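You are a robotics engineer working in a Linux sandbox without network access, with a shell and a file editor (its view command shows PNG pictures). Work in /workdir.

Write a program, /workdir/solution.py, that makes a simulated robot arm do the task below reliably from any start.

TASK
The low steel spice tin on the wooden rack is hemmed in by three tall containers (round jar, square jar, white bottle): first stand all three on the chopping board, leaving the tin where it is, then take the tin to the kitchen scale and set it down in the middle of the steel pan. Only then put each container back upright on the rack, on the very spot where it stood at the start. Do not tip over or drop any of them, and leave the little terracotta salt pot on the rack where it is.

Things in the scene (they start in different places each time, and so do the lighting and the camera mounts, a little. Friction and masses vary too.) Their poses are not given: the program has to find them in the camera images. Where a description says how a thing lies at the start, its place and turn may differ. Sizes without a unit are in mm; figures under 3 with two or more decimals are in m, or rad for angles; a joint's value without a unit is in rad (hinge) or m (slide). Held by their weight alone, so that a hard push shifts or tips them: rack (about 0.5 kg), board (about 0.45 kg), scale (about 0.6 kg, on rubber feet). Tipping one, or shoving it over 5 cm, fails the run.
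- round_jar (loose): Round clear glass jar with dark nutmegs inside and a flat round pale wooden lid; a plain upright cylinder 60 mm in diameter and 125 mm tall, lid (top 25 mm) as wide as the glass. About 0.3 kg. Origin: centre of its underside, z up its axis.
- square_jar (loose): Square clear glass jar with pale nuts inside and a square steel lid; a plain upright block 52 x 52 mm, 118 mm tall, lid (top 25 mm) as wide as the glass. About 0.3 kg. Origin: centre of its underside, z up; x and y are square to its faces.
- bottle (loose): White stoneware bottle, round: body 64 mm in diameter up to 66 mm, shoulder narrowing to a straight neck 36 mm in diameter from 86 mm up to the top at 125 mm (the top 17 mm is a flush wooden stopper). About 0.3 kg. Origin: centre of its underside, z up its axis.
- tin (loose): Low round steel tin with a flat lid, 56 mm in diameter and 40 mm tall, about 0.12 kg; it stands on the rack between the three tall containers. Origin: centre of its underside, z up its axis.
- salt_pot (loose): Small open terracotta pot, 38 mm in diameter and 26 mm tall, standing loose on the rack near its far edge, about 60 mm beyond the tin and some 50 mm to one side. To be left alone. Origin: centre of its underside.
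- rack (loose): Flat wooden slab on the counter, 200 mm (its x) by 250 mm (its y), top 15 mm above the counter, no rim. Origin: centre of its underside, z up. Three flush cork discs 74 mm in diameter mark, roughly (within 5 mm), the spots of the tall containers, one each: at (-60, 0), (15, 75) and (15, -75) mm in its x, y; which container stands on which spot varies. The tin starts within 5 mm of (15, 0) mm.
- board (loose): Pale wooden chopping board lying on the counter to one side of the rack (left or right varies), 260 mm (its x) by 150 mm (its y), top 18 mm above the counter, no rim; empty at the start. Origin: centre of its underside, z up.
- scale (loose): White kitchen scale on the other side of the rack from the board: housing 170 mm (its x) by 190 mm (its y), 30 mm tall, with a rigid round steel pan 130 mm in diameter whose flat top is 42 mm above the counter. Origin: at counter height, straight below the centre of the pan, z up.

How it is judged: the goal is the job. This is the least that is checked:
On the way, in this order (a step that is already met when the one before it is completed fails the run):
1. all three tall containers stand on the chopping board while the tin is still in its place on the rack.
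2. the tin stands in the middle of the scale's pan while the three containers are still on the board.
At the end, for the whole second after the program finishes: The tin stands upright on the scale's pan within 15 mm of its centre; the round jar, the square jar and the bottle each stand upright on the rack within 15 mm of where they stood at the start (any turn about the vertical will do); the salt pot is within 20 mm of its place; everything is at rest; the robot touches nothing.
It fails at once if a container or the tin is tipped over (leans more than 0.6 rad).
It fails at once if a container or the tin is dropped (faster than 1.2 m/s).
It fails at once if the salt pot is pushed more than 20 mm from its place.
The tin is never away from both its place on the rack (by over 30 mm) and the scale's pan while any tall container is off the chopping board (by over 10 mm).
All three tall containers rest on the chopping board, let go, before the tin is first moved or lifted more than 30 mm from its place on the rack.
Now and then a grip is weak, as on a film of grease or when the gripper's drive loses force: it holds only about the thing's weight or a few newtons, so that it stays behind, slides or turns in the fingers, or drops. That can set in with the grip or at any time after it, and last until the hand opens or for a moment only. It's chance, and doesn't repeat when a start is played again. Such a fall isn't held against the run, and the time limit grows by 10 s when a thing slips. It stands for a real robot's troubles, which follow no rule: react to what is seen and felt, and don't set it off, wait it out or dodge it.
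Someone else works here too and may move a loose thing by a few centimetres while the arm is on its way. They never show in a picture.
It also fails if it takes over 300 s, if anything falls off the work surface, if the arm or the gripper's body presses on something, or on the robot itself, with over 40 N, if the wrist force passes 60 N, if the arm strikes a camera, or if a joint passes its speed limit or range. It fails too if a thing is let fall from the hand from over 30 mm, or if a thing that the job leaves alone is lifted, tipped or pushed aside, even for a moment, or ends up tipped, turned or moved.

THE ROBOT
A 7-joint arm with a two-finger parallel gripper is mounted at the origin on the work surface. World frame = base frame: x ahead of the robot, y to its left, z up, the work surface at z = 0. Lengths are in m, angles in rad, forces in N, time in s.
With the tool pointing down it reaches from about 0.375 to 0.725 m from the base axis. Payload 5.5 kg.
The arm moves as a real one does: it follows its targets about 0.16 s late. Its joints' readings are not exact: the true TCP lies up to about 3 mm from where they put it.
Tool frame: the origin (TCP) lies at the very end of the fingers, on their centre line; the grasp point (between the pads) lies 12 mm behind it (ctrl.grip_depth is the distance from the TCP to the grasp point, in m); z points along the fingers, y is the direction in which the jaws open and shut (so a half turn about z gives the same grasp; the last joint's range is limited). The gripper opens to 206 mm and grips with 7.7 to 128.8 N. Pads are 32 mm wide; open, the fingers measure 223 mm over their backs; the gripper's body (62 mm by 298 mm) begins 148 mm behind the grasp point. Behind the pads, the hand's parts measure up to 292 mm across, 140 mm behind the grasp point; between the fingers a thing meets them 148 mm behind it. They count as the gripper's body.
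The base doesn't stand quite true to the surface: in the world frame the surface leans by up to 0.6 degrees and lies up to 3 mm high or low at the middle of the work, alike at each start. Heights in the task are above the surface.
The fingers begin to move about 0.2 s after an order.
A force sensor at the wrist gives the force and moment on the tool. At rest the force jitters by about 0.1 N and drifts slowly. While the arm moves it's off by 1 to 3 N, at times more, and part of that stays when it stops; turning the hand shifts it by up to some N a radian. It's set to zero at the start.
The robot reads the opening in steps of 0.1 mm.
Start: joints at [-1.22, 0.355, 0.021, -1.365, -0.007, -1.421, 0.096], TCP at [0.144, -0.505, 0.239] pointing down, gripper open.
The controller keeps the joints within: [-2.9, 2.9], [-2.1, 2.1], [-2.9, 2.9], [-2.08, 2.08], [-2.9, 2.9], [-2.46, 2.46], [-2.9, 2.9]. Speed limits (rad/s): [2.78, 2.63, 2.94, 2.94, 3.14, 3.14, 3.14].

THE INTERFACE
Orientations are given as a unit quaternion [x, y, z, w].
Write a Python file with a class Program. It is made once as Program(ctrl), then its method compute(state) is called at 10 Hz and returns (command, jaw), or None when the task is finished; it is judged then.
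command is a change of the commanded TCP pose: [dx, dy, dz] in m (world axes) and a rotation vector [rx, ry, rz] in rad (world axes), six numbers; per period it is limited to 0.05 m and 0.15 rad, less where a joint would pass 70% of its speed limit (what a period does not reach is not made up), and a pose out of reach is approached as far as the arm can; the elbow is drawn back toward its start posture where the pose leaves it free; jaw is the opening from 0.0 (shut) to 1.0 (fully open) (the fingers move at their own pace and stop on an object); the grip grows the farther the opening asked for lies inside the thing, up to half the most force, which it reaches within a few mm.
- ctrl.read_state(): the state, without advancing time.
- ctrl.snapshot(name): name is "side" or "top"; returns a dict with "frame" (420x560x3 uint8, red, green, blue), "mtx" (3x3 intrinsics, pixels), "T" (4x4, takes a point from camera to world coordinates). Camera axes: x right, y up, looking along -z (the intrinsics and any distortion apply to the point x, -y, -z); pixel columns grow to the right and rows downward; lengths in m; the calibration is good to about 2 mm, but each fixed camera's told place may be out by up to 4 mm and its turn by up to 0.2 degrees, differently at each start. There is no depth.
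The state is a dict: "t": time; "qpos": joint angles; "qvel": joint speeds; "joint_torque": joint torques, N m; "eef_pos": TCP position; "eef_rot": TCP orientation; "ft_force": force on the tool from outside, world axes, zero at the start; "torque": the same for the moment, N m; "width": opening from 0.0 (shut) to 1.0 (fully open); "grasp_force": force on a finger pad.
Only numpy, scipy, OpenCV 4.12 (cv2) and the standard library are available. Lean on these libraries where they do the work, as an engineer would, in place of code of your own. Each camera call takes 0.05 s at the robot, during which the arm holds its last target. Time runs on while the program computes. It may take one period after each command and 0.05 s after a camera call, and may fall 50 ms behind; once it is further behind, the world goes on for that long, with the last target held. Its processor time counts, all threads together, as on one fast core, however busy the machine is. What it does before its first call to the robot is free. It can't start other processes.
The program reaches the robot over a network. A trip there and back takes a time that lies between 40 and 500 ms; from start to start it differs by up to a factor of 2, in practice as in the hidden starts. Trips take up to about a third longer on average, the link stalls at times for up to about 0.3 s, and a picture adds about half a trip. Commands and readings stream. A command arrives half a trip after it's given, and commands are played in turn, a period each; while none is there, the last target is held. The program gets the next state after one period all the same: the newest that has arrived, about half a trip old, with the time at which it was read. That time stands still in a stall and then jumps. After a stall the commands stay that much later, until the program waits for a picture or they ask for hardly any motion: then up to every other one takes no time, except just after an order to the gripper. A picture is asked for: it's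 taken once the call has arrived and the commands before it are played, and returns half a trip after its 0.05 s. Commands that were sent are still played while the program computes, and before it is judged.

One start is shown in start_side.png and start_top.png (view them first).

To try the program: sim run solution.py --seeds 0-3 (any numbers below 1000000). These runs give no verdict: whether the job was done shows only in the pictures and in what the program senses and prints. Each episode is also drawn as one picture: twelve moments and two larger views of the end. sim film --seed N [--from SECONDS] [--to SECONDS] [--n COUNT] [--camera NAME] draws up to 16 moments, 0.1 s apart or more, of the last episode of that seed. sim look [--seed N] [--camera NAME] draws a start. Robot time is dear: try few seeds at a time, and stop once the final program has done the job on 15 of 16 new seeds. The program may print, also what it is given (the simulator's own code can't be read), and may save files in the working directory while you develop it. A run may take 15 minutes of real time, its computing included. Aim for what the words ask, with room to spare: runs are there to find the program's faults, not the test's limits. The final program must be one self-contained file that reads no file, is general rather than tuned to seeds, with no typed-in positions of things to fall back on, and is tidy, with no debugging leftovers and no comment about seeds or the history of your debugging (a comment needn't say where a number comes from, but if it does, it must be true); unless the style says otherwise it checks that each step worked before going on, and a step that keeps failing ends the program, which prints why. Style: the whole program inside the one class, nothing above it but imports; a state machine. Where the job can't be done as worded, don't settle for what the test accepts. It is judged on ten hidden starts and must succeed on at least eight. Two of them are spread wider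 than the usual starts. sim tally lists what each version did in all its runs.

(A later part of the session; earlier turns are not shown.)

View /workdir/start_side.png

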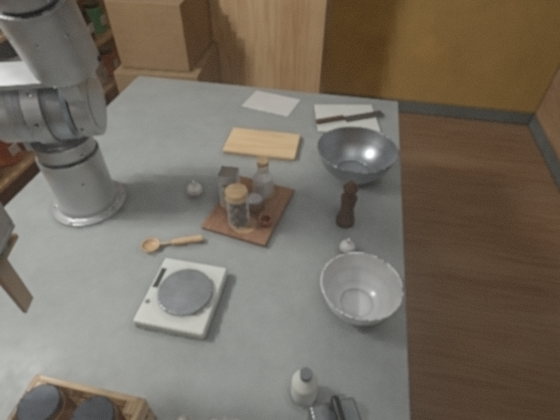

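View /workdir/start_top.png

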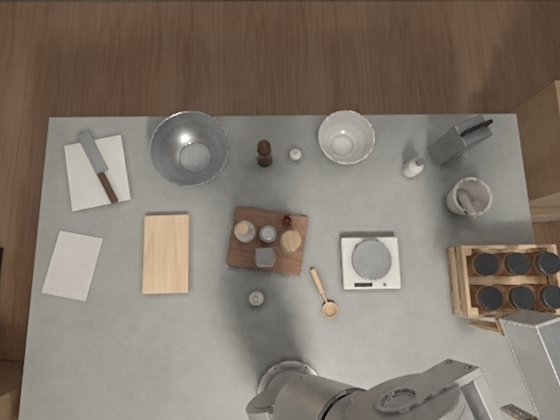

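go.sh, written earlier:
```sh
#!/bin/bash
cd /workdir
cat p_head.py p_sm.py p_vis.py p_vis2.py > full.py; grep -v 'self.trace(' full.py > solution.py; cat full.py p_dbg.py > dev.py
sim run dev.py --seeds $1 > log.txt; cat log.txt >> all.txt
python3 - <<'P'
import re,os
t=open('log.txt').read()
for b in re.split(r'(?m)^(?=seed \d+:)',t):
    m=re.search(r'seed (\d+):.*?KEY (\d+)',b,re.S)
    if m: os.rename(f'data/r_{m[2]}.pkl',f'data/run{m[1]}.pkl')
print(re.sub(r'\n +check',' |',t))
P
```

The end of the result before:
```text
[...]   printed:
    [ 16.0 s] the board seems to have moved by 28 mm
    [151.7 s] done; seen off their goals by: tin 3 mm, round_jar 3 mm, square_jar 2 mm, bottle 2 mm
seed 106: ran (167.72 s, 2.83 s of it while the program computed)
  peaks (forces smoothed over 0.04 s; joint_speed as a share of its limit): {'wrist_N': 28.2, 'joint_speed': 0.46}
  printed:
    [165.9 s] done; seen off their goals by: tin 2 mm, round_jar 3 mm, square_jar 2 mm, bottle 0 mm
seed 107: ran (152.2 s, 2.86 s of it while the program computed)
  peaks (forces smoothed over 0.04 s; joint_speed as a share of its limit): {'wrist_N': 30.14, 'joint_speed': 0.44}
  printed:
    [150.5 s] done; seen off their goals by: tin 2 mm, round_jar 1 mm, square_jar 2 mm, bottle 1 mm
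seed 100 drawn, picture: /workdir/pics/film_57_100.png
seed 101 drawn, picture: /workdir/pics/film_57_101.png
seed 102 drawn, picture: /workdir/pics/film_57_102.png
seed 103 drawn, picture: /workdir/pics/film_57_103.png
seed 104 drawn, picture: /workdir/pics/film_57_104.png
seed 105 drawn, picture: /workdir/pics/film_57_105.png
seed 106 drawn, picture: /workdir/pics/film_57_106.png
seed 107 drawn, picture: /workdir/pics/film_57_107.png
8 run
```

```bash
cd /workdir; ./go.sh 104 | grep -E 'peaks|weak|done'; cat > td.py <<'E'
from rl import *
for s in map(int,sys.argv[1:]):
    L=[e for e in rd(s) if e[0]=='st']
    print(s,[(round(a[1]['width']*206,1),round(a[3]*1e3,2),round(a[1]['grasp_force']),round(max(np.linalg.norm(e[1]['ft_force']) for e in L[i:i+12]))) for i,(a,b) in enumerate(zip(L,L[1:])) if a[4]=='set_down' and b[4]=='release'],{k:round(max(np.linalg.norm(e[1]['ft_force']) for e in L if e[4]==k)) for k in('grip','lift','carry')})
E
python3 td.py 104 15 16 17 18 20
```

View /workdir/pics/film_57_104.png

```text
  peaks (forces smoothed over 0.04 s; joint_speed as a share of its limit): {'wrist_N': 30.65, 'joint_speed': 0.47}
    [ 76.0 s] the grip on the tin is weak
    [172.9 s] done; seen off their goals by: tin 4 mm, round_jar 1 mm, square_jar 2 mm, bottle 1 mm
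104 [(35.7, 35.47, 13, 32), (59.9, 59.6, 12, 28), (52.1, 51.85, 10, 25), (55.4, 55.03, 16, 20), (55.5, 55.32, 10, 21), (52.2, 51.85, 16, 31), (59.9, 59.6, 12, 27), (35.7, 35.47, 12, 28)] {'grip': 3, 'lift': 16, 'carry': 6}
15 [(35.7, 35.47, 11, 24), (59.9, 59.6, 12, 26), (52.1, 51.85, 11, 24), (55.5, 55.32, 11, 24), (52.2, 51.85, 14, 22), (55.0, np.float64(55.0), 0, 1)] {'grip': 3, 'lift': 5, 'carry': 6}
16 [(55.0, np.float64(55.0), 0, 1), (52.1, 51.85, 10, 24), (35.7, 35.47, 13, 31), (55.5, 55.32, 11, 23), (35.7, 35.47, 13, 31), (52.1, 51.85, 11, 23), (59.9, 59.6, 12, 28)] {'grip': 4, 'lift': 16, 'carry': 6}
17 [(35.7, 35.47, 10, 24), (52.3, 51.95, 14, 23), (59.9, 59.6, 12, 26), (55.5, 55.32, 11, 23), (59.9, 59.6, 12, 25), (52.5, 52.06, 19, 31), (35.7, 35.47, 11, 24)] {'grip': 4, 'lift': 18, 'carry': 6}
18 [(35.8, 35.58, 13, 24), (52.2, 51.85, 13, 22), (59.9, 59.6, 12, 20), (55.5, 55.32, 11, 23), (55.0, np.float64(55.0), 0, 2), (59.9, 59.6, 12, 25), (52.5, 52.06, 20, 31), (35.8, 35.47, 14, 25)] {'grip': 3, 'lift': 10, 'carry': 6}
20 [(59.9, 59.6, 12, 25), (35.7, 35.47, 11, 24), (35.7, 35.47, 11, 23), (52.2, 51.85, 17, 14), (55.2, 54.62, 27, 47), (55.5, 55.32, 10, 20), (52.7, 52.26, 22, 23), (35.7, 35.47, 12, 24), (59.9, 59.6, 12, 26)] {'grip': 3, 'lift': 12, 'carry': 5}
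```

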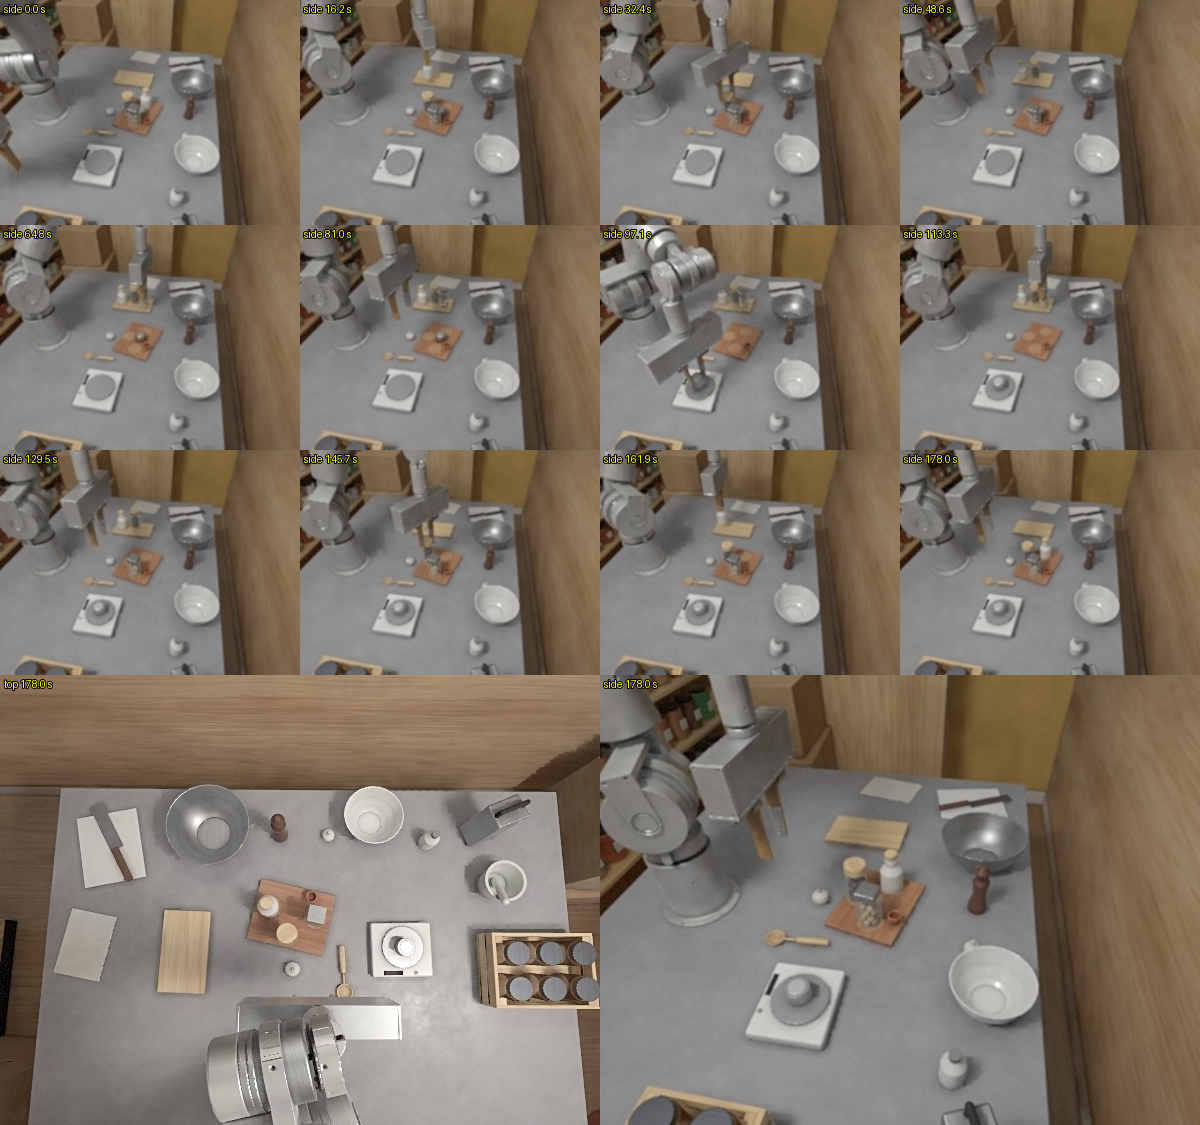

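```bash
cd /workdir; python3 rl.py 104 75.6 77.3 1; python3 - <<'E'
from rl import *
for s in list(range(15))+[104]:
    L=[e for e in rd(s) if e[0]=='st' and e[4] in('lift','carry')]; print(s,np.sort([e[1]['grasp_force'] for e in L])[:3],end='; ')
E
```

```text
grip 75.62 [521.5  58.4  30. ] -0.52 [521.6  57.9  30.4] [-0.1  0.3  0.1] 51.0 60.6 0.0
grip 75.70 [521.5  58.4  30. ] -0.52 [521.6  58.   30.4] [ 0.1  0.6 -0.1] 51.0 58.0 0.3
grip 75.80 [521.5  58.4  30. ] -0.52 [521.6  58.   30.4] [ 0.1  0.4 -0.6] 51.0 55.2 23.2
lift 75.92 [521.5  58.4  31.7] -0.52 [521.5  57.9  30.4] [ 0.2  0.4 -0.5] 51.0 54.8 64.4
set_down 76.03 [521.5  58.4  31.7] -0.52 [521.5  57.9  30.4] [-0.5  0.4  0.6] 55.0 55.2 21.4
set_down 76.10 [521.5  58.4  31.7] -0.52 [521.6  57.9  30.5] [-0.4  0.3  0.2] 55.0 55.3 19.9
set_down 76.20 [521.5  58.4  31.4] -0.52 [521.5  57.9  30.4] [-0.4  0.3  0.2] 55.0 55.3 19.8
set_down 76.32 [521.5  58.4  31.1] -0.52 [521.5  57.9  30.4] [-0.5  0.3  0.2] 55.0 55.3 19.8
set_down 76.41 [521.5  58.4  30.8] -0.52 [521.5  57.9  30.4] [-0.4  0.2  0.1] 55.0 55.3 19.8
set_down 76.42 [521.5  58.4  30.5] -0.52 [521.5  57.9  30.4] [-0.3  0.   0.1] 55.0 55.3 19.8
set_down 76.53 [521.5  58.4  30.2] -0.52 [521.6  57.9  30.4] [-0.3  0.1  0.1] 55.0 55.3 19.8
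set_down 76.73 [521.5  58.4  29.9] -0.52 [521.9  58.   30.9] [-0.2 -0.1 -1.2] 55.0 55.3 19.8
set_down 76.79 [521.5  58.4  29.9] -0.52 [522.3  58.1  31.3] [ 0.1  0.1 -1.2] 55.0 55.3 19.8
set_down 76.87 [521.5  58.4  29.9] -0.52 [522.6  58.1  31.8] [ 0.3  0.3 -1.4] 55.0 55.3 19.8
set_down 76.97 [521.5  58.4  29.9] -0.52 [523.   58.2  32.1] [-0.1  0.2 -1.2] 55.0 55.4 16.3
set_down 77.11 [521.5  58.4  29.9] -0.52 [523.1  58.2  32. ] [-0.1  0.3 -1.3] 55.0 55.4 16.2
set_down 77.22 [521.5  58.4  29.9] -0.52 [522.9  58.2  31.8] [-0.1  0.2 -1.2] 55.0 55.4 16.2
0 [55.4 58.1 63.8]; 1 [57.  64.2 64.2]; 2 [54.5 63.4 63.4]; 3 [0.  8.3 8.3]; 4 [55.7 64.2 64.2]; 5 [51.9 64.3 64.3]; 6 [56.7 64.3 64.3]; 7 [56.7 64.2 64.2]; 8 [64.2 64.2 64.2]; 9 [55.8 63.9 63.9]; 10 [57.6 63.8 63.8]; 11 [63.2 63.2 63.2]; 12 [56.  64.3 64.3]; 13 [57.1 57.6 64.4]; 14 [60.  64.1 64.1]; 104 [64.1 64.1 64.1];
```

```bash
cd /workdir; python3 - <<'E'
from ed import *
sub('p_head.py','FIRM_GRIP = 55.0','FIRM_GRIP = 45.0')
sub('p_sm.py','''        level_known = place is self.job["grasp"]
        yield from self.creep_down(place[2] - (0 if level_known else 0.005), 0.003, pressing)
        if not (yield from self.hold(1.0, pressing)) and not level_known:
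''','''        putting_back = place is self.job["grasp"]
        yield from self.creep_down(place[2] + (0.002 if putting_back else -0.005), 0.003, pressing)
        if not (yield from self.hold(1.0, pressing)) and not putting_back:
''')
E
cat p_head.py p_sm.py p_vis.py p_vis2.py | grep -v 'self.trace(' > solution.py; sed -n '/- geometry/,$p' solution.py | tail -175; awk 'length>108' solution.py; sim run solution.py --seeds 200-207 | tee f2.txt | grep -v -E ' to the |printed'
```

```text
            for key, offsets, weights in self.template(view, name, pose):
                shifts = (offsets @ matrix[:, :3].T).astype(np.float32)
                u, v, w = (centres[:, k, None] + shifts[:, k] for k in range(3))
                u, v = u / w, v / w
                values = np.atleast_3d(cv2.remap(view[key], u, v, cv2.INTER_LINEAR))
                values *= cv2.remap(view["clear"], u, v, cv2.INTER_LINEAR)[..., None]
                total += values.reshape(len(places), -1) @ weights.ravel().astype(np.float32)
        return total / len(views)

    def fit(self, views, name, pose):
        return self.match(views, name, pose, pose[None, :3])[0]

    def best_match(self, views, name, places, yaws, expected=None):
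        """The best pose and its score; places close to an expected one get a small bonus."""
        centre = np.median(places, 0)
        scores = np.array([self.match(views, name, np.r_[centre, yaw], places) for yaw in yaws])
        if expected is not None:
            scores += 0.09 * np.exp(-np.sum((places[:, :2] - expected[:2]) ** 2, 1) / 0.011 ** 2)
        k, i = np.unravel_index(scores.argmax(), scores.shape)
        return np.r_[places[i], yaws[k]], scores[k, i]

    def refine(self, views, name, pose, reach=0.006, expected=None):
        has_yaw = not np.isscalar(self.SHAPES[name][0][0])
        for half, swing in ((reach, 0.12), (0.002, 0.03)):
            places = self.at_height(pose[:2] + self.grid(half, half, half / 4), pose[2])
            yaws = pose[3] + (np.linspace(-swing, swing, 5) if has_yaw else np.zeros(1))
            pose, score = self.best_match(views, name, places, yaws, expected)
        return pose, score

    def search(self, views, name, places, expected=None):
        """The best pose over all the places and all turns, and its score."""
        period = {"square_jar": np.pi / 2, "rack": np.pi, "board": np.pi, "scale": 2 * np.pi}.get(name)
        yaws = np.arange(-period / 2, period / 2, np.pi / 16) if period else [0.0]
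        return self.best_match(views, name, places, yaws, expected)

    def find_support(self, top, name):
        """Looks for the rack, the board or the scale all over the arm's reach."""
        spots = self.grid(0.85, 0.85, 0.008)
        radius = np.linalg.norm(spots, axis=1)
        spots = spots[(radius > 0.3) & (radius < 0.85) & (spots[:, 0] > 0.22)]
        soft = dict(top, edge=cv2.GaussianBlur(top["edge"], (0, 0), 1.2) * 2)
        pose, _ = self.search([soft], name, self.at_height(spots, 0))
        return self.refine([top], name, pose, 0.010)

    def hand_outlines(self, view, hand):
        """Image outlines of the two fingers, the gripper's body and the wrist."""
        inner = self.opening / 2 - 0.003
        parts = [[(x, side * y, z) for x in (-0.02, 0.02) for z, thick in ((-0.004, 0.016), (0.16, 0.04))
                  for y in (inner, inner + thick)] for side in (-1, 1)]
        parts += [[(x, y, z) for x in (-dx, dx) for y in (-dy, dy) for z in zs]
                  for dx, dy, zs in ((0.036, 0.154, (0.145, 0.26)), (0.045, 0.045, (0.26, 0.42)))]
        outlines = []
        for part in map(np.array, parts):
            xy = self.turn(part[:, :2], hand[3]) + hand[:2] - self.hand_shift
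            pixels = self.project(view, np.column_stack([xy, part[:, 2] + hand[2]]))
            outlines.append(cv2.convexHull(pixels.astype(np.float32)))
        return outlines

    def paint(self, image, view, name, value, margin):
        """Fills a thing's silhouette, grown by a margin in pixels."""
        for band in self.SHAPES[name]:
            outline = np.round(self.band_outline(view, band, self.poses[name])).astype(np.int32)
            cv2.fillConvexPoly(image, outline, value)
            cv2.polylines(image, [outline], True, value, 2 * margin + 1)

    def clear_of_obstruction(self, view, name):
        """A mask without the hand and the things that stand in front of the named one."""
        clear = view["clear"].copy()
        for outline in self.hand_outlines(view, self.target):
            cv2.fillConvexPoly(clear, np.round(outline).astype(np.int32), 0)
        ranges = {n: np.linalg.norm(pose[:2] - view["eye"][:2]) for n, pose in self.poses.items()}
        for other in self.MOVABLES:
            if ranges[other] < ranges[name] or name in self.SUPPORTS:
                self.paint(clear, view, other, 0, 1)
        return clear

    def views_for(self, name, xy):
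        """Both cameras, except for a low thing that the containers may hide from the side."""
        hemmed_in = name not in self.CONTAINERS and self.distance_to_others(name, xy, 0.1) < 0.13
        return [self.top["foreground"]] + ([] if hemmed_in else [self.side["foreground"]])

    def locate(self, name, spots, others, expected=None):
        """Finds a thing standing at one of the xy spots, clear of the others: (pose, score)."""
        views = self.views_for(name, spots.mean(0))
        for other in others:
            spots = spots[self.distance_to(other, spots) > 0.015]
        pose, _ = self.search(views, name, np.column_stack([spots, self.level(spots)]), expected)
        return self.refine(views, name, pose, expected=expected)

    def update_if_moved(self, views, name, pose):
        """Takes on a new pose of an untouched thing only if it fits clearly better than the old."""
        if self.fit(views, name, pose) > self.fit(views, name, self.poses[name]) + 0.1:
            self.poses[name] = pose

    def find_everything(self):
        """Finds all things from scratch; returns the name of one that can't be found, if any."""
        self.side_shift = np.zeros(2)
        self.top, self.side = self.take_view("top"), self.take_view("side")
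        for name in self.SUPPORTS:
            self.poses[name], score = self.find_support(self.top, name)
            if score < self.MIN_SCORE[name]:
                return name
        rack = self.poses["rack"]
        spots = rack[:2] + self.turn(self.grid(0.093, 0.117, 0.003), rack[3])
        for k, name in enumerate(self.MOVABLES + ("salt_pot",)):
            pose, _ = self.locate(name, spots, self.MOVABLES[:k])
            self.poses[name], score = self.refine([self.top], name, pose, 0.010)
            if score < self.MIN_SCORE[name]:
                return name
        self.side_shift = np.median([self.refine([self.side], n, self.poses[n], 0.016)[0][:2]
                                     - self.poses[n][:2] for n in self.CONTAINERS], axis=0)
        self.side["matrix"][:, 3] += self.side["matrix"][:, :2] @ self.side_shift
        self.learn_hand_shift()
        for view in (self.top, self.side):
            backdrop = view["edge"].copy()
            for name in self.MOVABLES + ("salt_pot",):
                self.paint(backdrop, view, name, 0, 3)
            self.backdrop[view["camera"]] = backdrop
            self.add_foreground(view)
        return None

    def track_everything(self):
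        """Finds all things again near where they were; returns the name of a missing one, if any."""
        self.top, self.side = self.take_view("top"), self.take_view("side")
        for name in self.SUPPORTS:
            pose = self.poses[name]
            places = self.at_height(pose[:2] + self.grid(0.07, 0.07, 0.005), 0)
            pose, _ = self.best_match([self.top], name, places, pose[3] + np.linspace(-0.3, 0.3, 5))
            pose, score = self.refine([self.top], name, pose)
            if score < self.MIN_SCORE[name]:
                return name
            self.update_if_moved([self.top], name, pose)
        handled = self.job["name"]
        order = sorted(self.CONTAINERS, key=lambda n: n == handled) + ["tin", "salt_pot"]
        around = self.grid(0.08, 0.08, 0.004)
        for k, name in enumerate(order):
            centres = [self.poses[name][:2]]
            if name == handled and "route" in self.job and "left_at" not in self.job:
                centres += list(self.job["route"][::-10, :2])
            pose, score = max((self.locate(name, c + around, order[:k], self.poses[name])
                               for c in centres), key=lambda found: found[1])
            views = self.views_for(name, pose[:2])
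            # From above alone, a cork disc passes for a wooden lid.
            unconfirmed = name in self.CONTAINERS and min(self.fit([v], name, pose) for v in views) < 0.12
            if score < self.MIN_SCORE[name] or unconfirmed:
                return name
            if name == handled:
                self.poses[name] = pose
            else:
                self.update_if_moved(views, name, pose)
        return None

    def notice_moves(self, centre, names):
        """Looks past the hand with the side camera; updates things near the centre that have moved."""
        side = self.take_view("side")
        self.sensed = self.ctrl.read_state()
        offsets = self.grid(0.066, 0.066, 0.003)
        stayed = np.linalg.norm(offsets, axis=1) < 0.005
        moved = {}
        for name in (n for n in names if self.distance_to(n, centre) < 0.12):
            pose, clear = self.poses[name], self.clear_of_obstruction(side, name)
            places = self.at_height(pose[:2] + offsets, pose[2])
            before, now = (self.match([dict(v if name in self.SUPPORTS else v["foreground"], clear=clear)],
                                      name, pose, places) for v in (self.side, side))
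            old = np.where(stayed, before, -1).argmax()
            new = np.where(now - before > 0.12, now, -1).argmax()
            shift = offsets[new] - offsets[old]
            if (now[old] < before[old] - 0.1 and np.linalg.norm(shift) > 0.008
                    and now[new] > max(now[old] + 0.1, before[new] + 0.12, 0.6 * before[old], 0.25)):
                self.say(f"the {name} seems to have moved by {np.linalg.norm(shift) * 1000:.0f} mm")
                moved[name] = pose + np.r_[shift, 0, 0]
        if moved:
            self.poses.update(moved)
            self.side = side
        return bool(moved)
seed 200: ran (158.94 s, 2.96 s of it while the program computed)
  peaks (forces smoothed over 0.04 s; joint_speed as a share of its limit): {'wrist_N': 32.39, 'joint_speed': 0.47}
    [157.2 s] done; seen off their goals by: tin 4 mm, round_jar 2 mm, square_jar 4 mm, bottle 2 mm
seed 201: ran (149.35 s, 2.99 s of it while the program computed)
  peaks (forces smoothed over 0.04 s; joint_speed as a share of its limit): {'wrist_N': 28.21, 'joint_speed': 0.41}
    [147.5 s] done; seen off their goals by: tin 4 mm, round_jar 1 mm, square_jar 2 mm, bottle 1 mm
seed 202: ran (146.15 s, 3.01 s of it while the program computed)
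  peaks (forces smoothed over 0.04 s; joint_speed as a share of its limit): {'wrist_N': 30.34, 'joint_speed': 0.51}
    [144.5 s] done; seen off their goals by: tin 4 mm, round_jar 3 mm, square_jar 3 mm, bottle 1 mm
seed 203: ran (181.21 s, 3.12 s of it while the program computed)
  peaks (forces smoothed over 0.04 s; joint_speed as a share of its limit): {'wrist_N': 25.11, 'joint_speed': 0.52}; upsets: ['board was moved 23 mm at 14.8 s']
    [ 16.7 s] the board seems to have moved by 20 mm
    [ 73.4 s] the grip on the tin is weak
    [ 86.3 s] the grip on the tin is weak
    [179.4 s] done; seen off their goals by: tin 4 mm, round_jar 0 mm, square_jar 4 mm, bottle 1 mm
seed 204: ran (161.27 s, 2.99 s of it while the program computed)
  peaks (forces smoothed over 0.04 s; joint_speed as a share of its limit): {'wrist_N': 28.16, 'joint_speed': 0.48}
    [159.4 s] done; seen off their goals by: tin 3 mm, round_jar 2 mm, square_jar 3 mm, bottle 3 mm
seed 205: ran (159.97 s, 2.77 s of it while the program computed)
  peaks (forces smoothed over 0.04 s; joint_speed as a share of its limit): {'wrist_N': 28.61, 'joint_speed': 0.48}; upsets: ['board was moved 21 mm at 14.6 s']
    [ 16.9 s] the board seems to have moved by 21 mm
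    [158.2 s] done; seen off their goals by: tin 1 mm, round_jar 2 mm, square_jar 2 mm, bottle 0 mm
seed 206: ran (143.77 s, 2.98 s of it while the program computed)
  peaks (forces smoothed over 0.04 s; joint_speed as a share of its limit): {'wrist_N': 30.31, 'joint_speed': 0.49}; upsets: ['board was moved 22 mm at 13.6 s']
    [ 15.3 s] the board seems to have moved by 19 mm
    [142.1 s] done; seen off their goals by: tin 3 mm, round_jar 1 mm, square_jar 3 mm, bottle 2 mm
seed 207: ran (154.64 s, 2.87 s of it while the program computed)
  peaks (forces smoothed over 0.04 s; joint_speed as a share of its limit): {'wrist_N': 26.54, 'joint_speed': 0.44}; upsets: ['board was moved 16 mm at 5.0 s']
    [ 15.1 s] the board seems to have moved by 15 mm
    [152.9 s] done; seen off their goals by: tin 1 mm, round_jar 0 mm, square_jar 1 mm, bottle 1 mm
seed 200 drawn, picture: /workdir/pics/film_66_200.png
seed 201 drawn, picture: /workdir/pics/film_66_201.png
seed 202 drawn, picture: /workdir/pics/film_66_202.png
seed 203 drawn, picture: /workdir/pics/film_66_203.png
seed 204 drawn, picture: /workdir/pics/film_66_204.png
seed 205 drawn, picture: /workdir/pics/film_66_205.png
seed 206 drawn, picture: /workdir/pics/film_66_206.png
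seed 207 drawn, picture: /workdir/pics/film_66_207.png
8 run
```

```bash
cd /workdir; cp solution.py v_final1.py; cat > p_inj.py <<'E'

_Dbg=Program
class Program(_Dbg):
    plan=None; k=0; armed=False
    def compute(s,st):
        r=super().compute(st)
        if r is None or s.weighed: print('  TIN',(s.poses['tin']-s.poses['scale'])[:3]*1000); return None
        if s.plan is None: g=np.random.default_rng(int(s.top['eye'][0]*1e7)); s.plan=[g.uniform(.17,.27),g.uniform(.09,.15),g.uniform(.02,.07)]
        nm=s.running.__name__
        if nm=='lift': s.armed=s.job['name']=='tin'
        if nm=='carry' and s.armed and s.plan and np.linalg.norm(s.target[:2]-s.poses['scale'][:2])<s.plan[0]:
            print('  INJECT %.1f'%st['t'],s.plan.pop(0)); s.k=5; s.armed=False
        if s.k>0: s.k-=1; return r[0],.0562/.206
        return r
E
./go.sh 30-32 p_inj.py | grep -v -E 'to the board' | cut -c1-170
```

```text
seed 30: ran (105.15 s, 2.98 s of it while the program computed)
  peaks (forces smoothed over 0.04 s; joint_speed as a share of its limit): {'wrist_N': 25.36, 'joint_speed': 0.53}
  printed:
    KEY 3942620
      look rou 0.78 bot 0.85 squ 0.64 tin 1.11 sal 0.51 | moved {} | err [-1.  -0.5] dz 1.8 hs [0.4 0.8]
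      look squ 0.64 bot 0.84 rou 0.55 tin 1.10 sal 0.52 | moved {} | err [-1. -3.] dz 1.9 hs [1.4 0.7]
      look rou 0.64 squ 0.65 bot 0.66 tin 0.87 sal 0.52 | moved {} | err [-0.  0.] dz 1.9 hs [1.7 3. ]
    [ 66.3 s] tin to the scale
      INJECT 75.4 0.26998140855909725
      WEAK True carry t 76.1 +3.6 F 3.9
    [ 76.7 s] the tin slipped out on the way
      look rou 0.65 squ 0.64 bot 0.66 tin 0.73 sal 0.52 | moved {'tin': [-117.0, -159.0]} | err [  3.9 215.5]  hs [1.7 3. ]
    [ 82.1 s] tin to the scale
      INJECT 91.0 0.09070466362397174
      WEAK True carry t 91.8 +3.4 F 11.7
    [ 92.4 s] the tin slipped out on the way
      look rou 0.64 squ 0.65 bot 0.66 tin 0.44 | moved {} | err [  3.9 215.5]  hs [1.7 3. ]
      look rou 0.64 squ 0.65 bot 0.66 tin 0.44 | moved {} | err [  3.9 215.5]  hs [1.7 3. ]
      look rou 0.65 squ 0.67 bot 0.66 tin 0.43 | moved {} | err [  3.9 215.5]  hs [1.7 3. ]
    [ 99.6 s] giving up: cannot find the tin standing upright
      TIN [  3.9 215.5  15. ]
seed 31: ran (142.64 s, 2.95 s of it while the program computed)
  peaks (forces smoothed over 0.04 s; joint_speed as a share of its limit): {'wrist_N': 25.59, 'joint_speed': 0.36}; upsets: ['board was moved 18 mm at 6.0 s']
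  printed:
    KEY 3903767
    [ 16.8 s] the board seems to have moved by 18 mm
      look rou 0.79 bot 0.69 squ 0.61 tin 1.13 sal 0.59 | moved {} | err [-1.  0.] dz -0.1 hs [-3.8  0. ]
      look squ 0.63 bot 0.71 rou 0.65 tin 1.15 sal 0.57 | moved {} | err [-1.5 -2. ] dz -0.3 hs [-2.8 -0.1]
      look rou 0.66 squ 0.65 bot 0.61 tin 0.94 sal 0.60 | moved {} | err [-1. -2.] dz -0.7 hs [-2.6  1.4]
    [ 75.6 s] tin to the scale
      WEAK True lift t 82.5 +0.1 F 5.3
    [ 82.5 s] the grip on the tin is weak
      look rou 0.66 squ 0.65 bot 0.61 tin 0.95 sal 0.61 | moved {} | err [-1.   0.5] dz 1.5 hs [-2.7  1.5]
    [ 89.7 s] tin to the scale
      INJECT 99.5 0.18866847227476788
      WEAK True carry t 100.4 +4.1 F 26.8
    [101.1 s] the tin slipped out on the way
      look rou 0.65 squ 0.65 bot 0.61 tin 0.66 sal 0.61 | moved {'tin': [-118.0, 233.0]} | err [  -4.7 -131.5]  hs [-2.7  1.5]
    [107.1 s] tin to the scale
      INJECT 116.3 0.1013182994125766
      WEAK True carry t 117.2 +3.0 F 27.1
    [118.1 s] the tin slipped out on the way
      look rou 0.66 squ 0.65 bot 0.61 tin 0.49 sal 0.61 | moved {'tin': [-27.0, 38.0]} | err [-31.7 -93.5]  hs [-2.7  1.5]
    [124.3 s] tin to the scale
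      INJECT 132.2 0.0308951505375038
      WEAK True carry t 133.3 +2.9 F 1.4
    [134.7 s] the tin slipped out
      look rou 0.66 squ 0.65 bot 0.61 tin 0.56 sal 0.61 | moved {'tin': [0.0, -9.0]} | err [ 0.2 -8.6]  hs [-2.7  1.5]
    [140.8 s] bottle to the rack
      TIN [ 0.2 -8.6 42. ]
seed 32: ran (29.79 s, 2.32 s of it while the program computed)
  peaks (forces smoothed over 0.04 s; joint_speed as a share of its limit): {'wrist_N': 2.27, 'joint_speed': 0.36}
  printed:
    KEY 4049906
    [  3.2 s] tin to the scale
      INJECT 14.9 0.26624210189412145
      WEAK True carry t 15.8 +3.9 F 4.2
    [ 16.4 s] the tin slipped out on the way
      look rou 0.76 squ 0.91 bot 0.61 tin 0.43 | moved {} | err [ 48.4 344.7]  hs [ 0.  -0.6]
      look rou 0.76 squ 0.90 bot 0.61 tin 0.43 | moved {} | err [ 48.4 344.7]  hs [ 0.  -0.6]
      look rou 0.76 squ 0.90 bot 0.62 tin 0.42 | moved {} | err [ 48.4 344.7]  hs [ 0.  -0.6]
    [ 23.8 s] giving up: cannot find the tin standing upright
      TIN [ 48.4 344.7  18. ]
seed 30 drawn, picture: /workdir/pics/film_69_30.png
seed 31 drawn, picture: /workdir/pics/film_69_31.png
seed 32 drawn, picture: /workdir/pics/film_69_32.png
3 run
```

```bash
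cd /workdir; cat > z.py <<'E'
from rl import *
np.set_printoptions(precision=3)
ims=[]
for s,t in((32,-1),(32,17),(30,93),(31,119)):
  S=[e for e in rd(s) if e[0]=='shot' and e[2]>t]
  if t==17: print(S[0][4]['poses'])
  ims+=[cv2.resize(S[0][3]['frame'][140:330,100:440],None,fx=2.5,fy=2.5,interpolation=cv2.INTER_CUBIC),cv2.resize(S[1][3]['frame'][(100 if s!=30 else 170):,100:440][:190],None,fx=2.5,fy=2.5,interpolation=cv2.INTER_CUBIC)]
sheet(ims,2,'pics/a.png')
E
python3 z.py
```

View /workdir/pics/a.png

```text
{'rack': array([ 0.513,  0.082,  0.   , -0.106]), 'board': array([0.489, 0.086, 0.   , 1.479]), 'scale': array([ 0.478, -0.264,  0.   ,  0.03 ]), 'round_jar': array([0.457, 0.091, 0.018, 0.   ]), 'square_jar': array([ 0.523,  0.007,  0.018, -0.045]), 'bottle': array([0.535, 0.156, 0.018, 0.   ]), 'tin': array([0.526, 0.081, 0.018, 0.   ]), 'salt_pot': array([0.583, 0.024, 0.015, 0.   ])}
```

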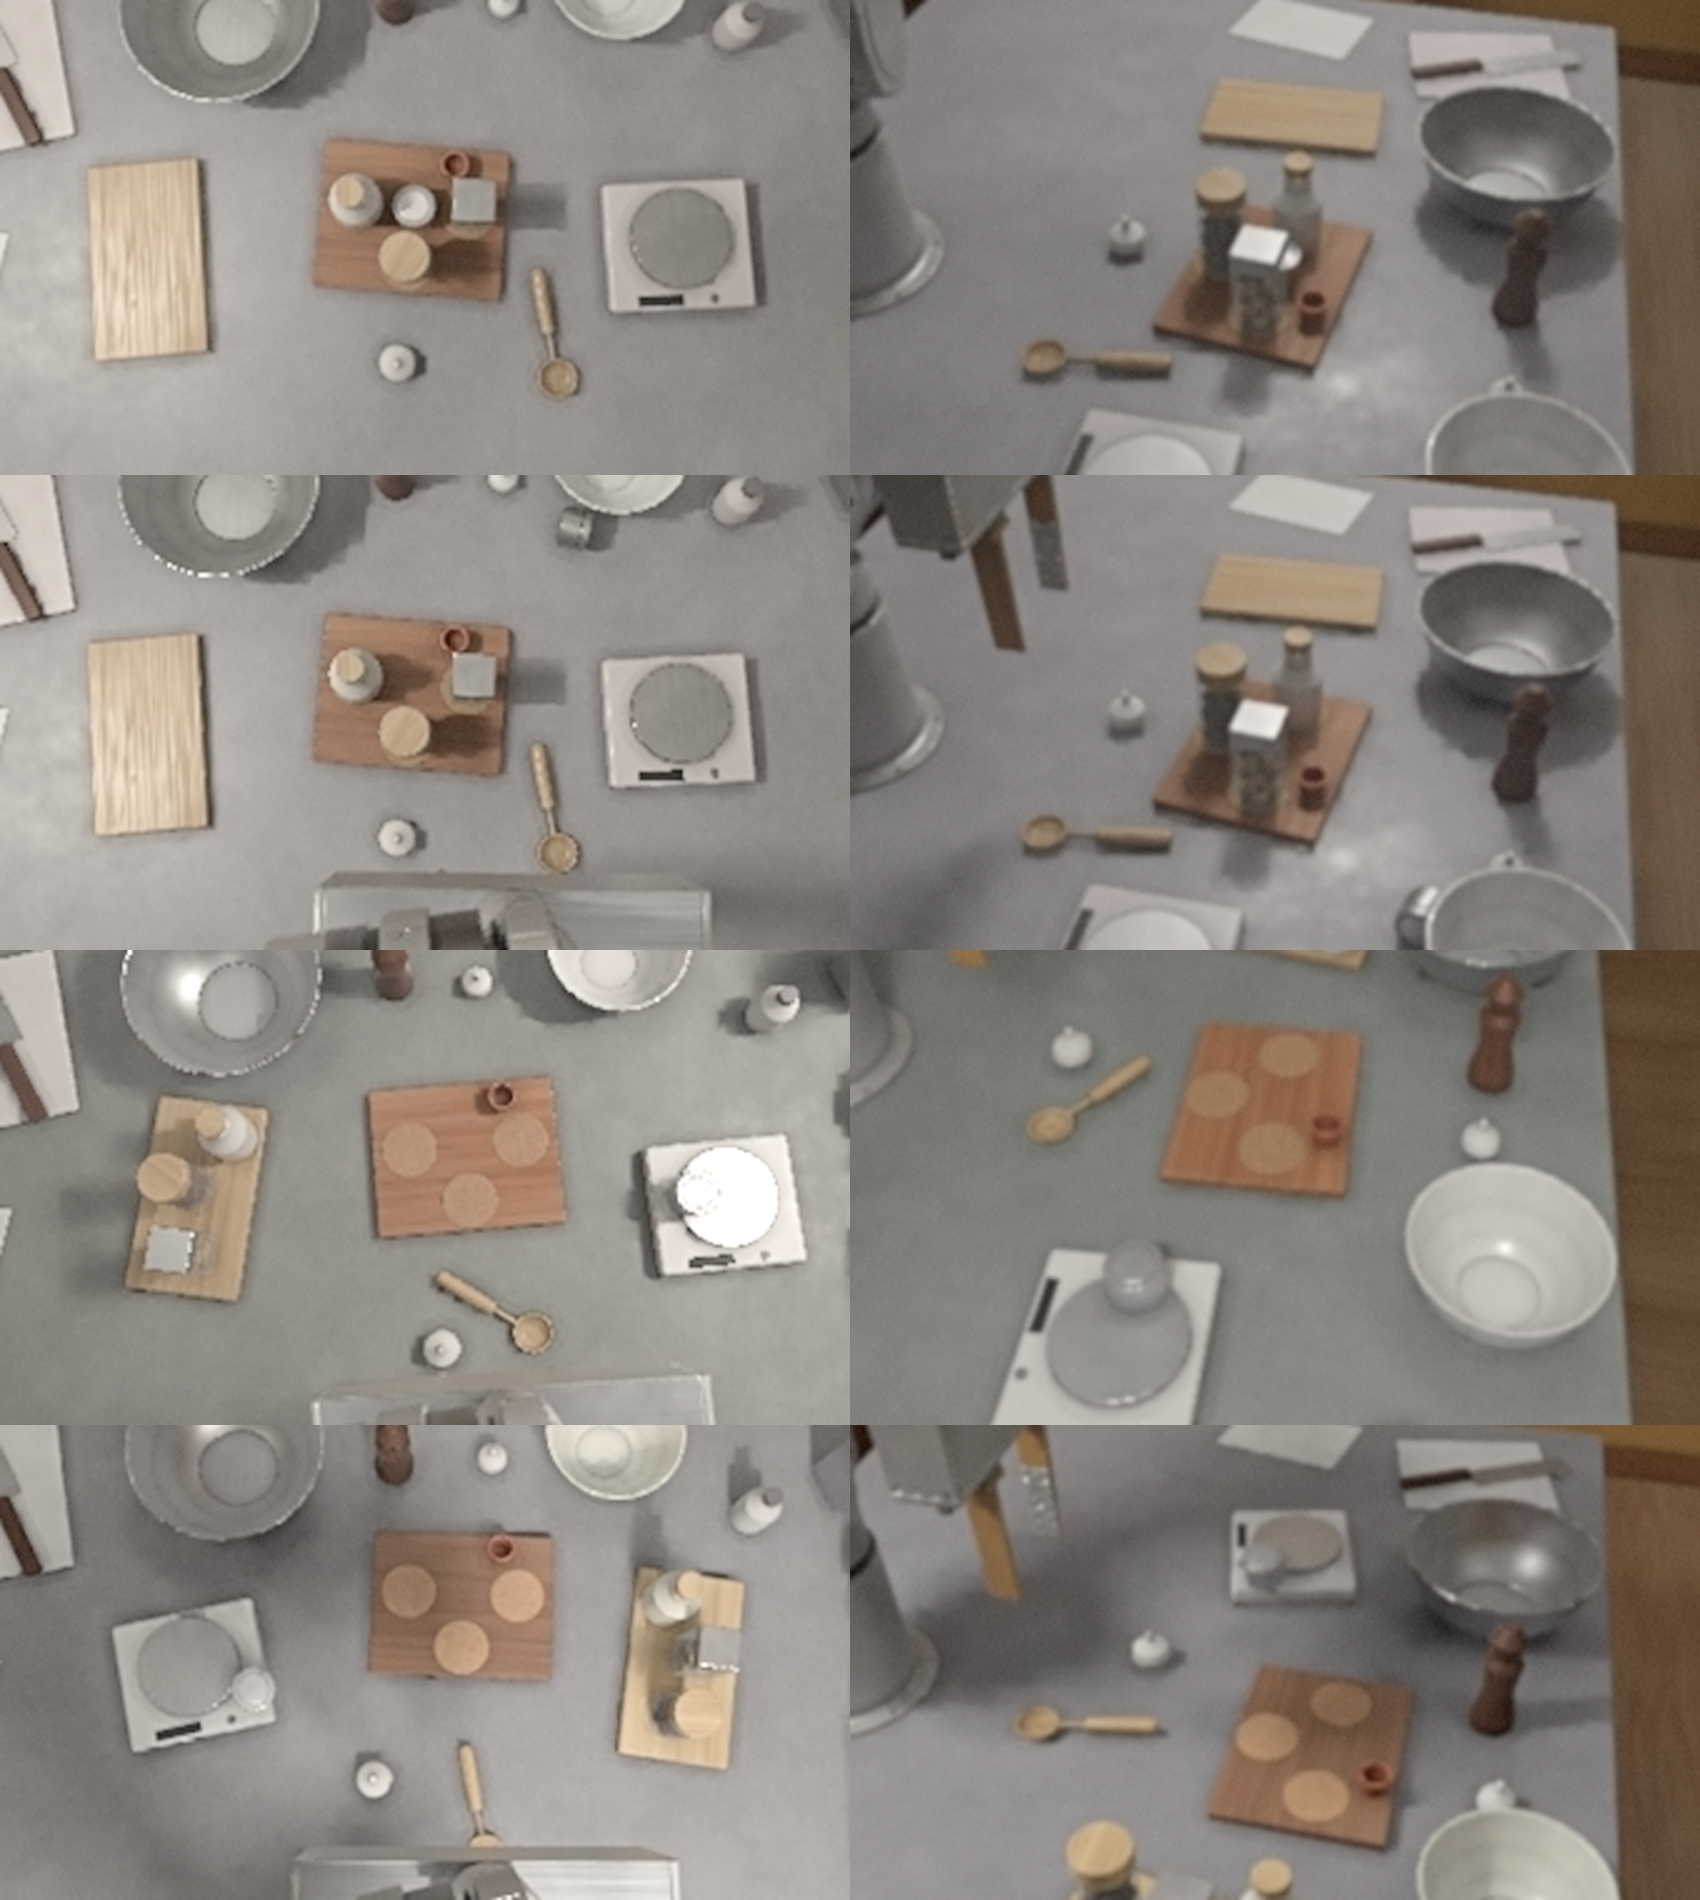

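```bash
cd /workdir; sed -i 's/for i in range(2)/for i in range(1)/' grab.py; sim run grab.py --seeds 300-379 > log.txt; python3 - <<'E'
import re,os,pickle
t=open('log.txt').read()
for s,k in re.findall(r'seed (\d+):.*?KEY (\d+)',t,re.S): os.rename(f'data/g_{k}.pkl',f'data/s{s}.pkl')
from rl import rd
for s in(30,31,32):
    S=[e for e in rd(s) if e[0]=='shot']; pickle.dump({'shots':[{'top':S[0][3],'side':S[1][3]}]},open(f'data/s{s}.pkl','wb'))
from ed import *
method('p_vis.py','find_support','''
    def find_support(self, name, others):
        """Looks for the rack, the board or the scale all over the arm's reach, beside the others."""
        spots = self.grid(0.85, 0.85, 0.010)
        radius = np.linalg.norm(spots, axis=1)
        spots = spots[(radius > 0.3) & (radius < 0.85) & (spots[:, 0] > 0.22)]
        for other in others:
            spots = spots[self.distance_to(other, spots) > 0.065]
        soft = [dict(view, edge=cv2.GaussianBlur(view["edge"], (0, 0), 1.2) * 2)
                for view in (self.top, self.side)]
        pose, _ = self.search(soft, name, self.at_height(spots, 0))
        return self.refine([self.top], name, pose, 0.014)
''')
sub('p_vis.py','''"wood": wood, "grey": -wood, "clay"''','''"wood": wood, "grey": -wood, "slab": np.clip((warmth - 0.08) / 0.04, -1, 1),
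                "clay"''','''-1, 1),
                "clear"''','''-1, 1), "clear"''')
sub('p_head.py','0.015, "wood"','0.015, "slab"','0.018, "wood"','0.018, "slab"',
'''(half x, half y, x offset) for a rectangle.
''','''(half x, half y, x offset) for a rectangle.
    # "slab" is wood whose colour may be washed out by glare.
''','"round_jar": 0.34, "square_jar": 0.46, "bottle": 0.32, "tin": 0.47','"round_jar": 0.28, "square_jar": 0.40, "bottle": 0.26, "tin": 0.38')
sub('p_vis2.py','''        for name in self.SUPPORTS:
            self.poses[name], score = self.find_support(self.top, name)
''','''        for k, name in enumerate(self.SUPPORTS):
            self.poses[name], score = self.find_support(name, self.SUPPORTS[:k])
''','''        self.side_shift = np.zeros(2)
''','''        self.poses, self.side_shift = {}, np.zeros(2)
''','''            pose, score = max((self.locate(name, c + around, order[:k], self.poses[name])
                               for''','''            pose, _ = max((self.locate(name, c + around, order[:k], self.poses[name])
                           for''',"if score < self.MIN_SCORE[name] or unconfirmed","if self.fit(views, name, pose) < self.MIN_SCORE[name] or unconfirmed")
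E
cat > t6.py <<'E'
from t3 import *
from t1 import draw
from multiprocessing import Pool
cv2.setNumThreads(1)
def one(s):
    d=load(s)['shots'][0]; p=Program.__new__(Program); p.job={};p.shift_evidence=[];p.backdrop={}; p.ctrl=C(d); r=p.find_everything()
    sc=[[p.fit([v],n,q) for n,q in p.poses.items()] for v in(p.top,p.side)]
    im=cv2.resize(d['top']['frame'],None,fx=2,fy=2)
    for n,q in p.poses.items():
        b=p.SHAPES[n][-1]; cv2.polylines(im,[(p.project(p.top,p.at_height(p.ring(b[1],q[3])[0],b[3])+q[:3])*2+.5).round().astype(np.int32)],True,{'tin':(0,0,255),'round_jar':(255,0,0),'square_jar':(255,255,0)}.get(n,(0,255,0)),2)
    g=[p.choose_grasp(n,p.poses[n],0)[1]-p.GRIP_WIDTH[n] for n in p.CONTAINERS] if not r else None
    return s,r,np.array(sc),p.side_shift,cv2.resize(im[270:650,200:900],None,fx=.39,fy=.39,interpolation=cv2.INTER_AREA),g,p.poses
R=Pool(4).map(one,[32,30,31]+list(range(300,380))+list(range(24)))
for r in R:
    if r[1]: print('FAIL',r[:3])
G=[r for r in R if not r[1]]; A=np.array([r[2] for r in G]); print(list(G[0][6])); print(A.min(0)); print(np.array([r[0] for r in G])[A.argmin(0)]); print(np.percentile(A,10,axis=0))
print('ss',np.abs([r[3] for r in G]).max(0)*1e3,'play',np.min([r[5] for r in G],0)*500)
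for n in Program.SUPPORTS: P=np.array([r[6][n] for r in G]); print(n,P.min(0),P.max(0))
sheet([r[4] for r in R[:84]],7,'pics/a.png')
for s in(30,31):
  for p in replay(s):
    p.poses=dict(p.poses); r=p.track_everything()
    if p.job['name']=='tin': print(s,r,(p.poses['tin']-p.poses['scale'])[:3]*1e3,p.fit(p.views_for('tin',p.poses['tin'][:2]),'tin',p.poses['tin']))
E
OPENBLAS_NUM_THREADS=1 python3 t6.py
```

View /workdir/pics/a.png

```text
['rack', 'board', 'scale', 'round_jar', 'square_jar', 'bottle', 'tin', 'salt_pot']
[[ 0.72  0.76  0.79  0.63  0.66  0.64  0.9   0.09]
 [ 0.5   0.77  0.58  0.47  0.44  0.35 -0.19 -0.04]]
[[367  32 351 319   3 327 325 325]
 [305 304 348 332 361  10 301 325]]
[[ 0.77  0.89  0.83  0.74  0.76  0.66  1.    0.22]
 [ 0.66  0.81  0.7   0.53  0.48  0.42 -0.05  0.23]]
ss [11. 13.] play [10. 14. 14.]
rack [ 0.48 -0.11  0.   -0.3 ] [0.68 0.14 0.   0.3 ]
board [ 0.38 -0.43  0.   -0.2 ] [0.59 0.46 0.   0.2 ]
scale [ 0.39 -0.4   0.   -0.26] [0.59 0.47 0.   0.26]
30 None [  3.94 215.47  15.  ] 0.7314975708723068
30 None [ 6.71 43.96 42.  ] 0.4435640648007393
30 None [ 7.33 44.19 42.  ] 0.44181227311491966
30 None [ 6.83 44.19 42.  ] 0.4341946840286255
31 None [ 113. -364.   15.] 0.860121876001358
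31 None [  -4.69 -131.45    0.  ] 0.6631280779838562
31 None [-31.7  -93.48  30.  ] 0.48552486300468445
31 None [ 0.24 -8.61 42.  ] 0.5072644837200642
```

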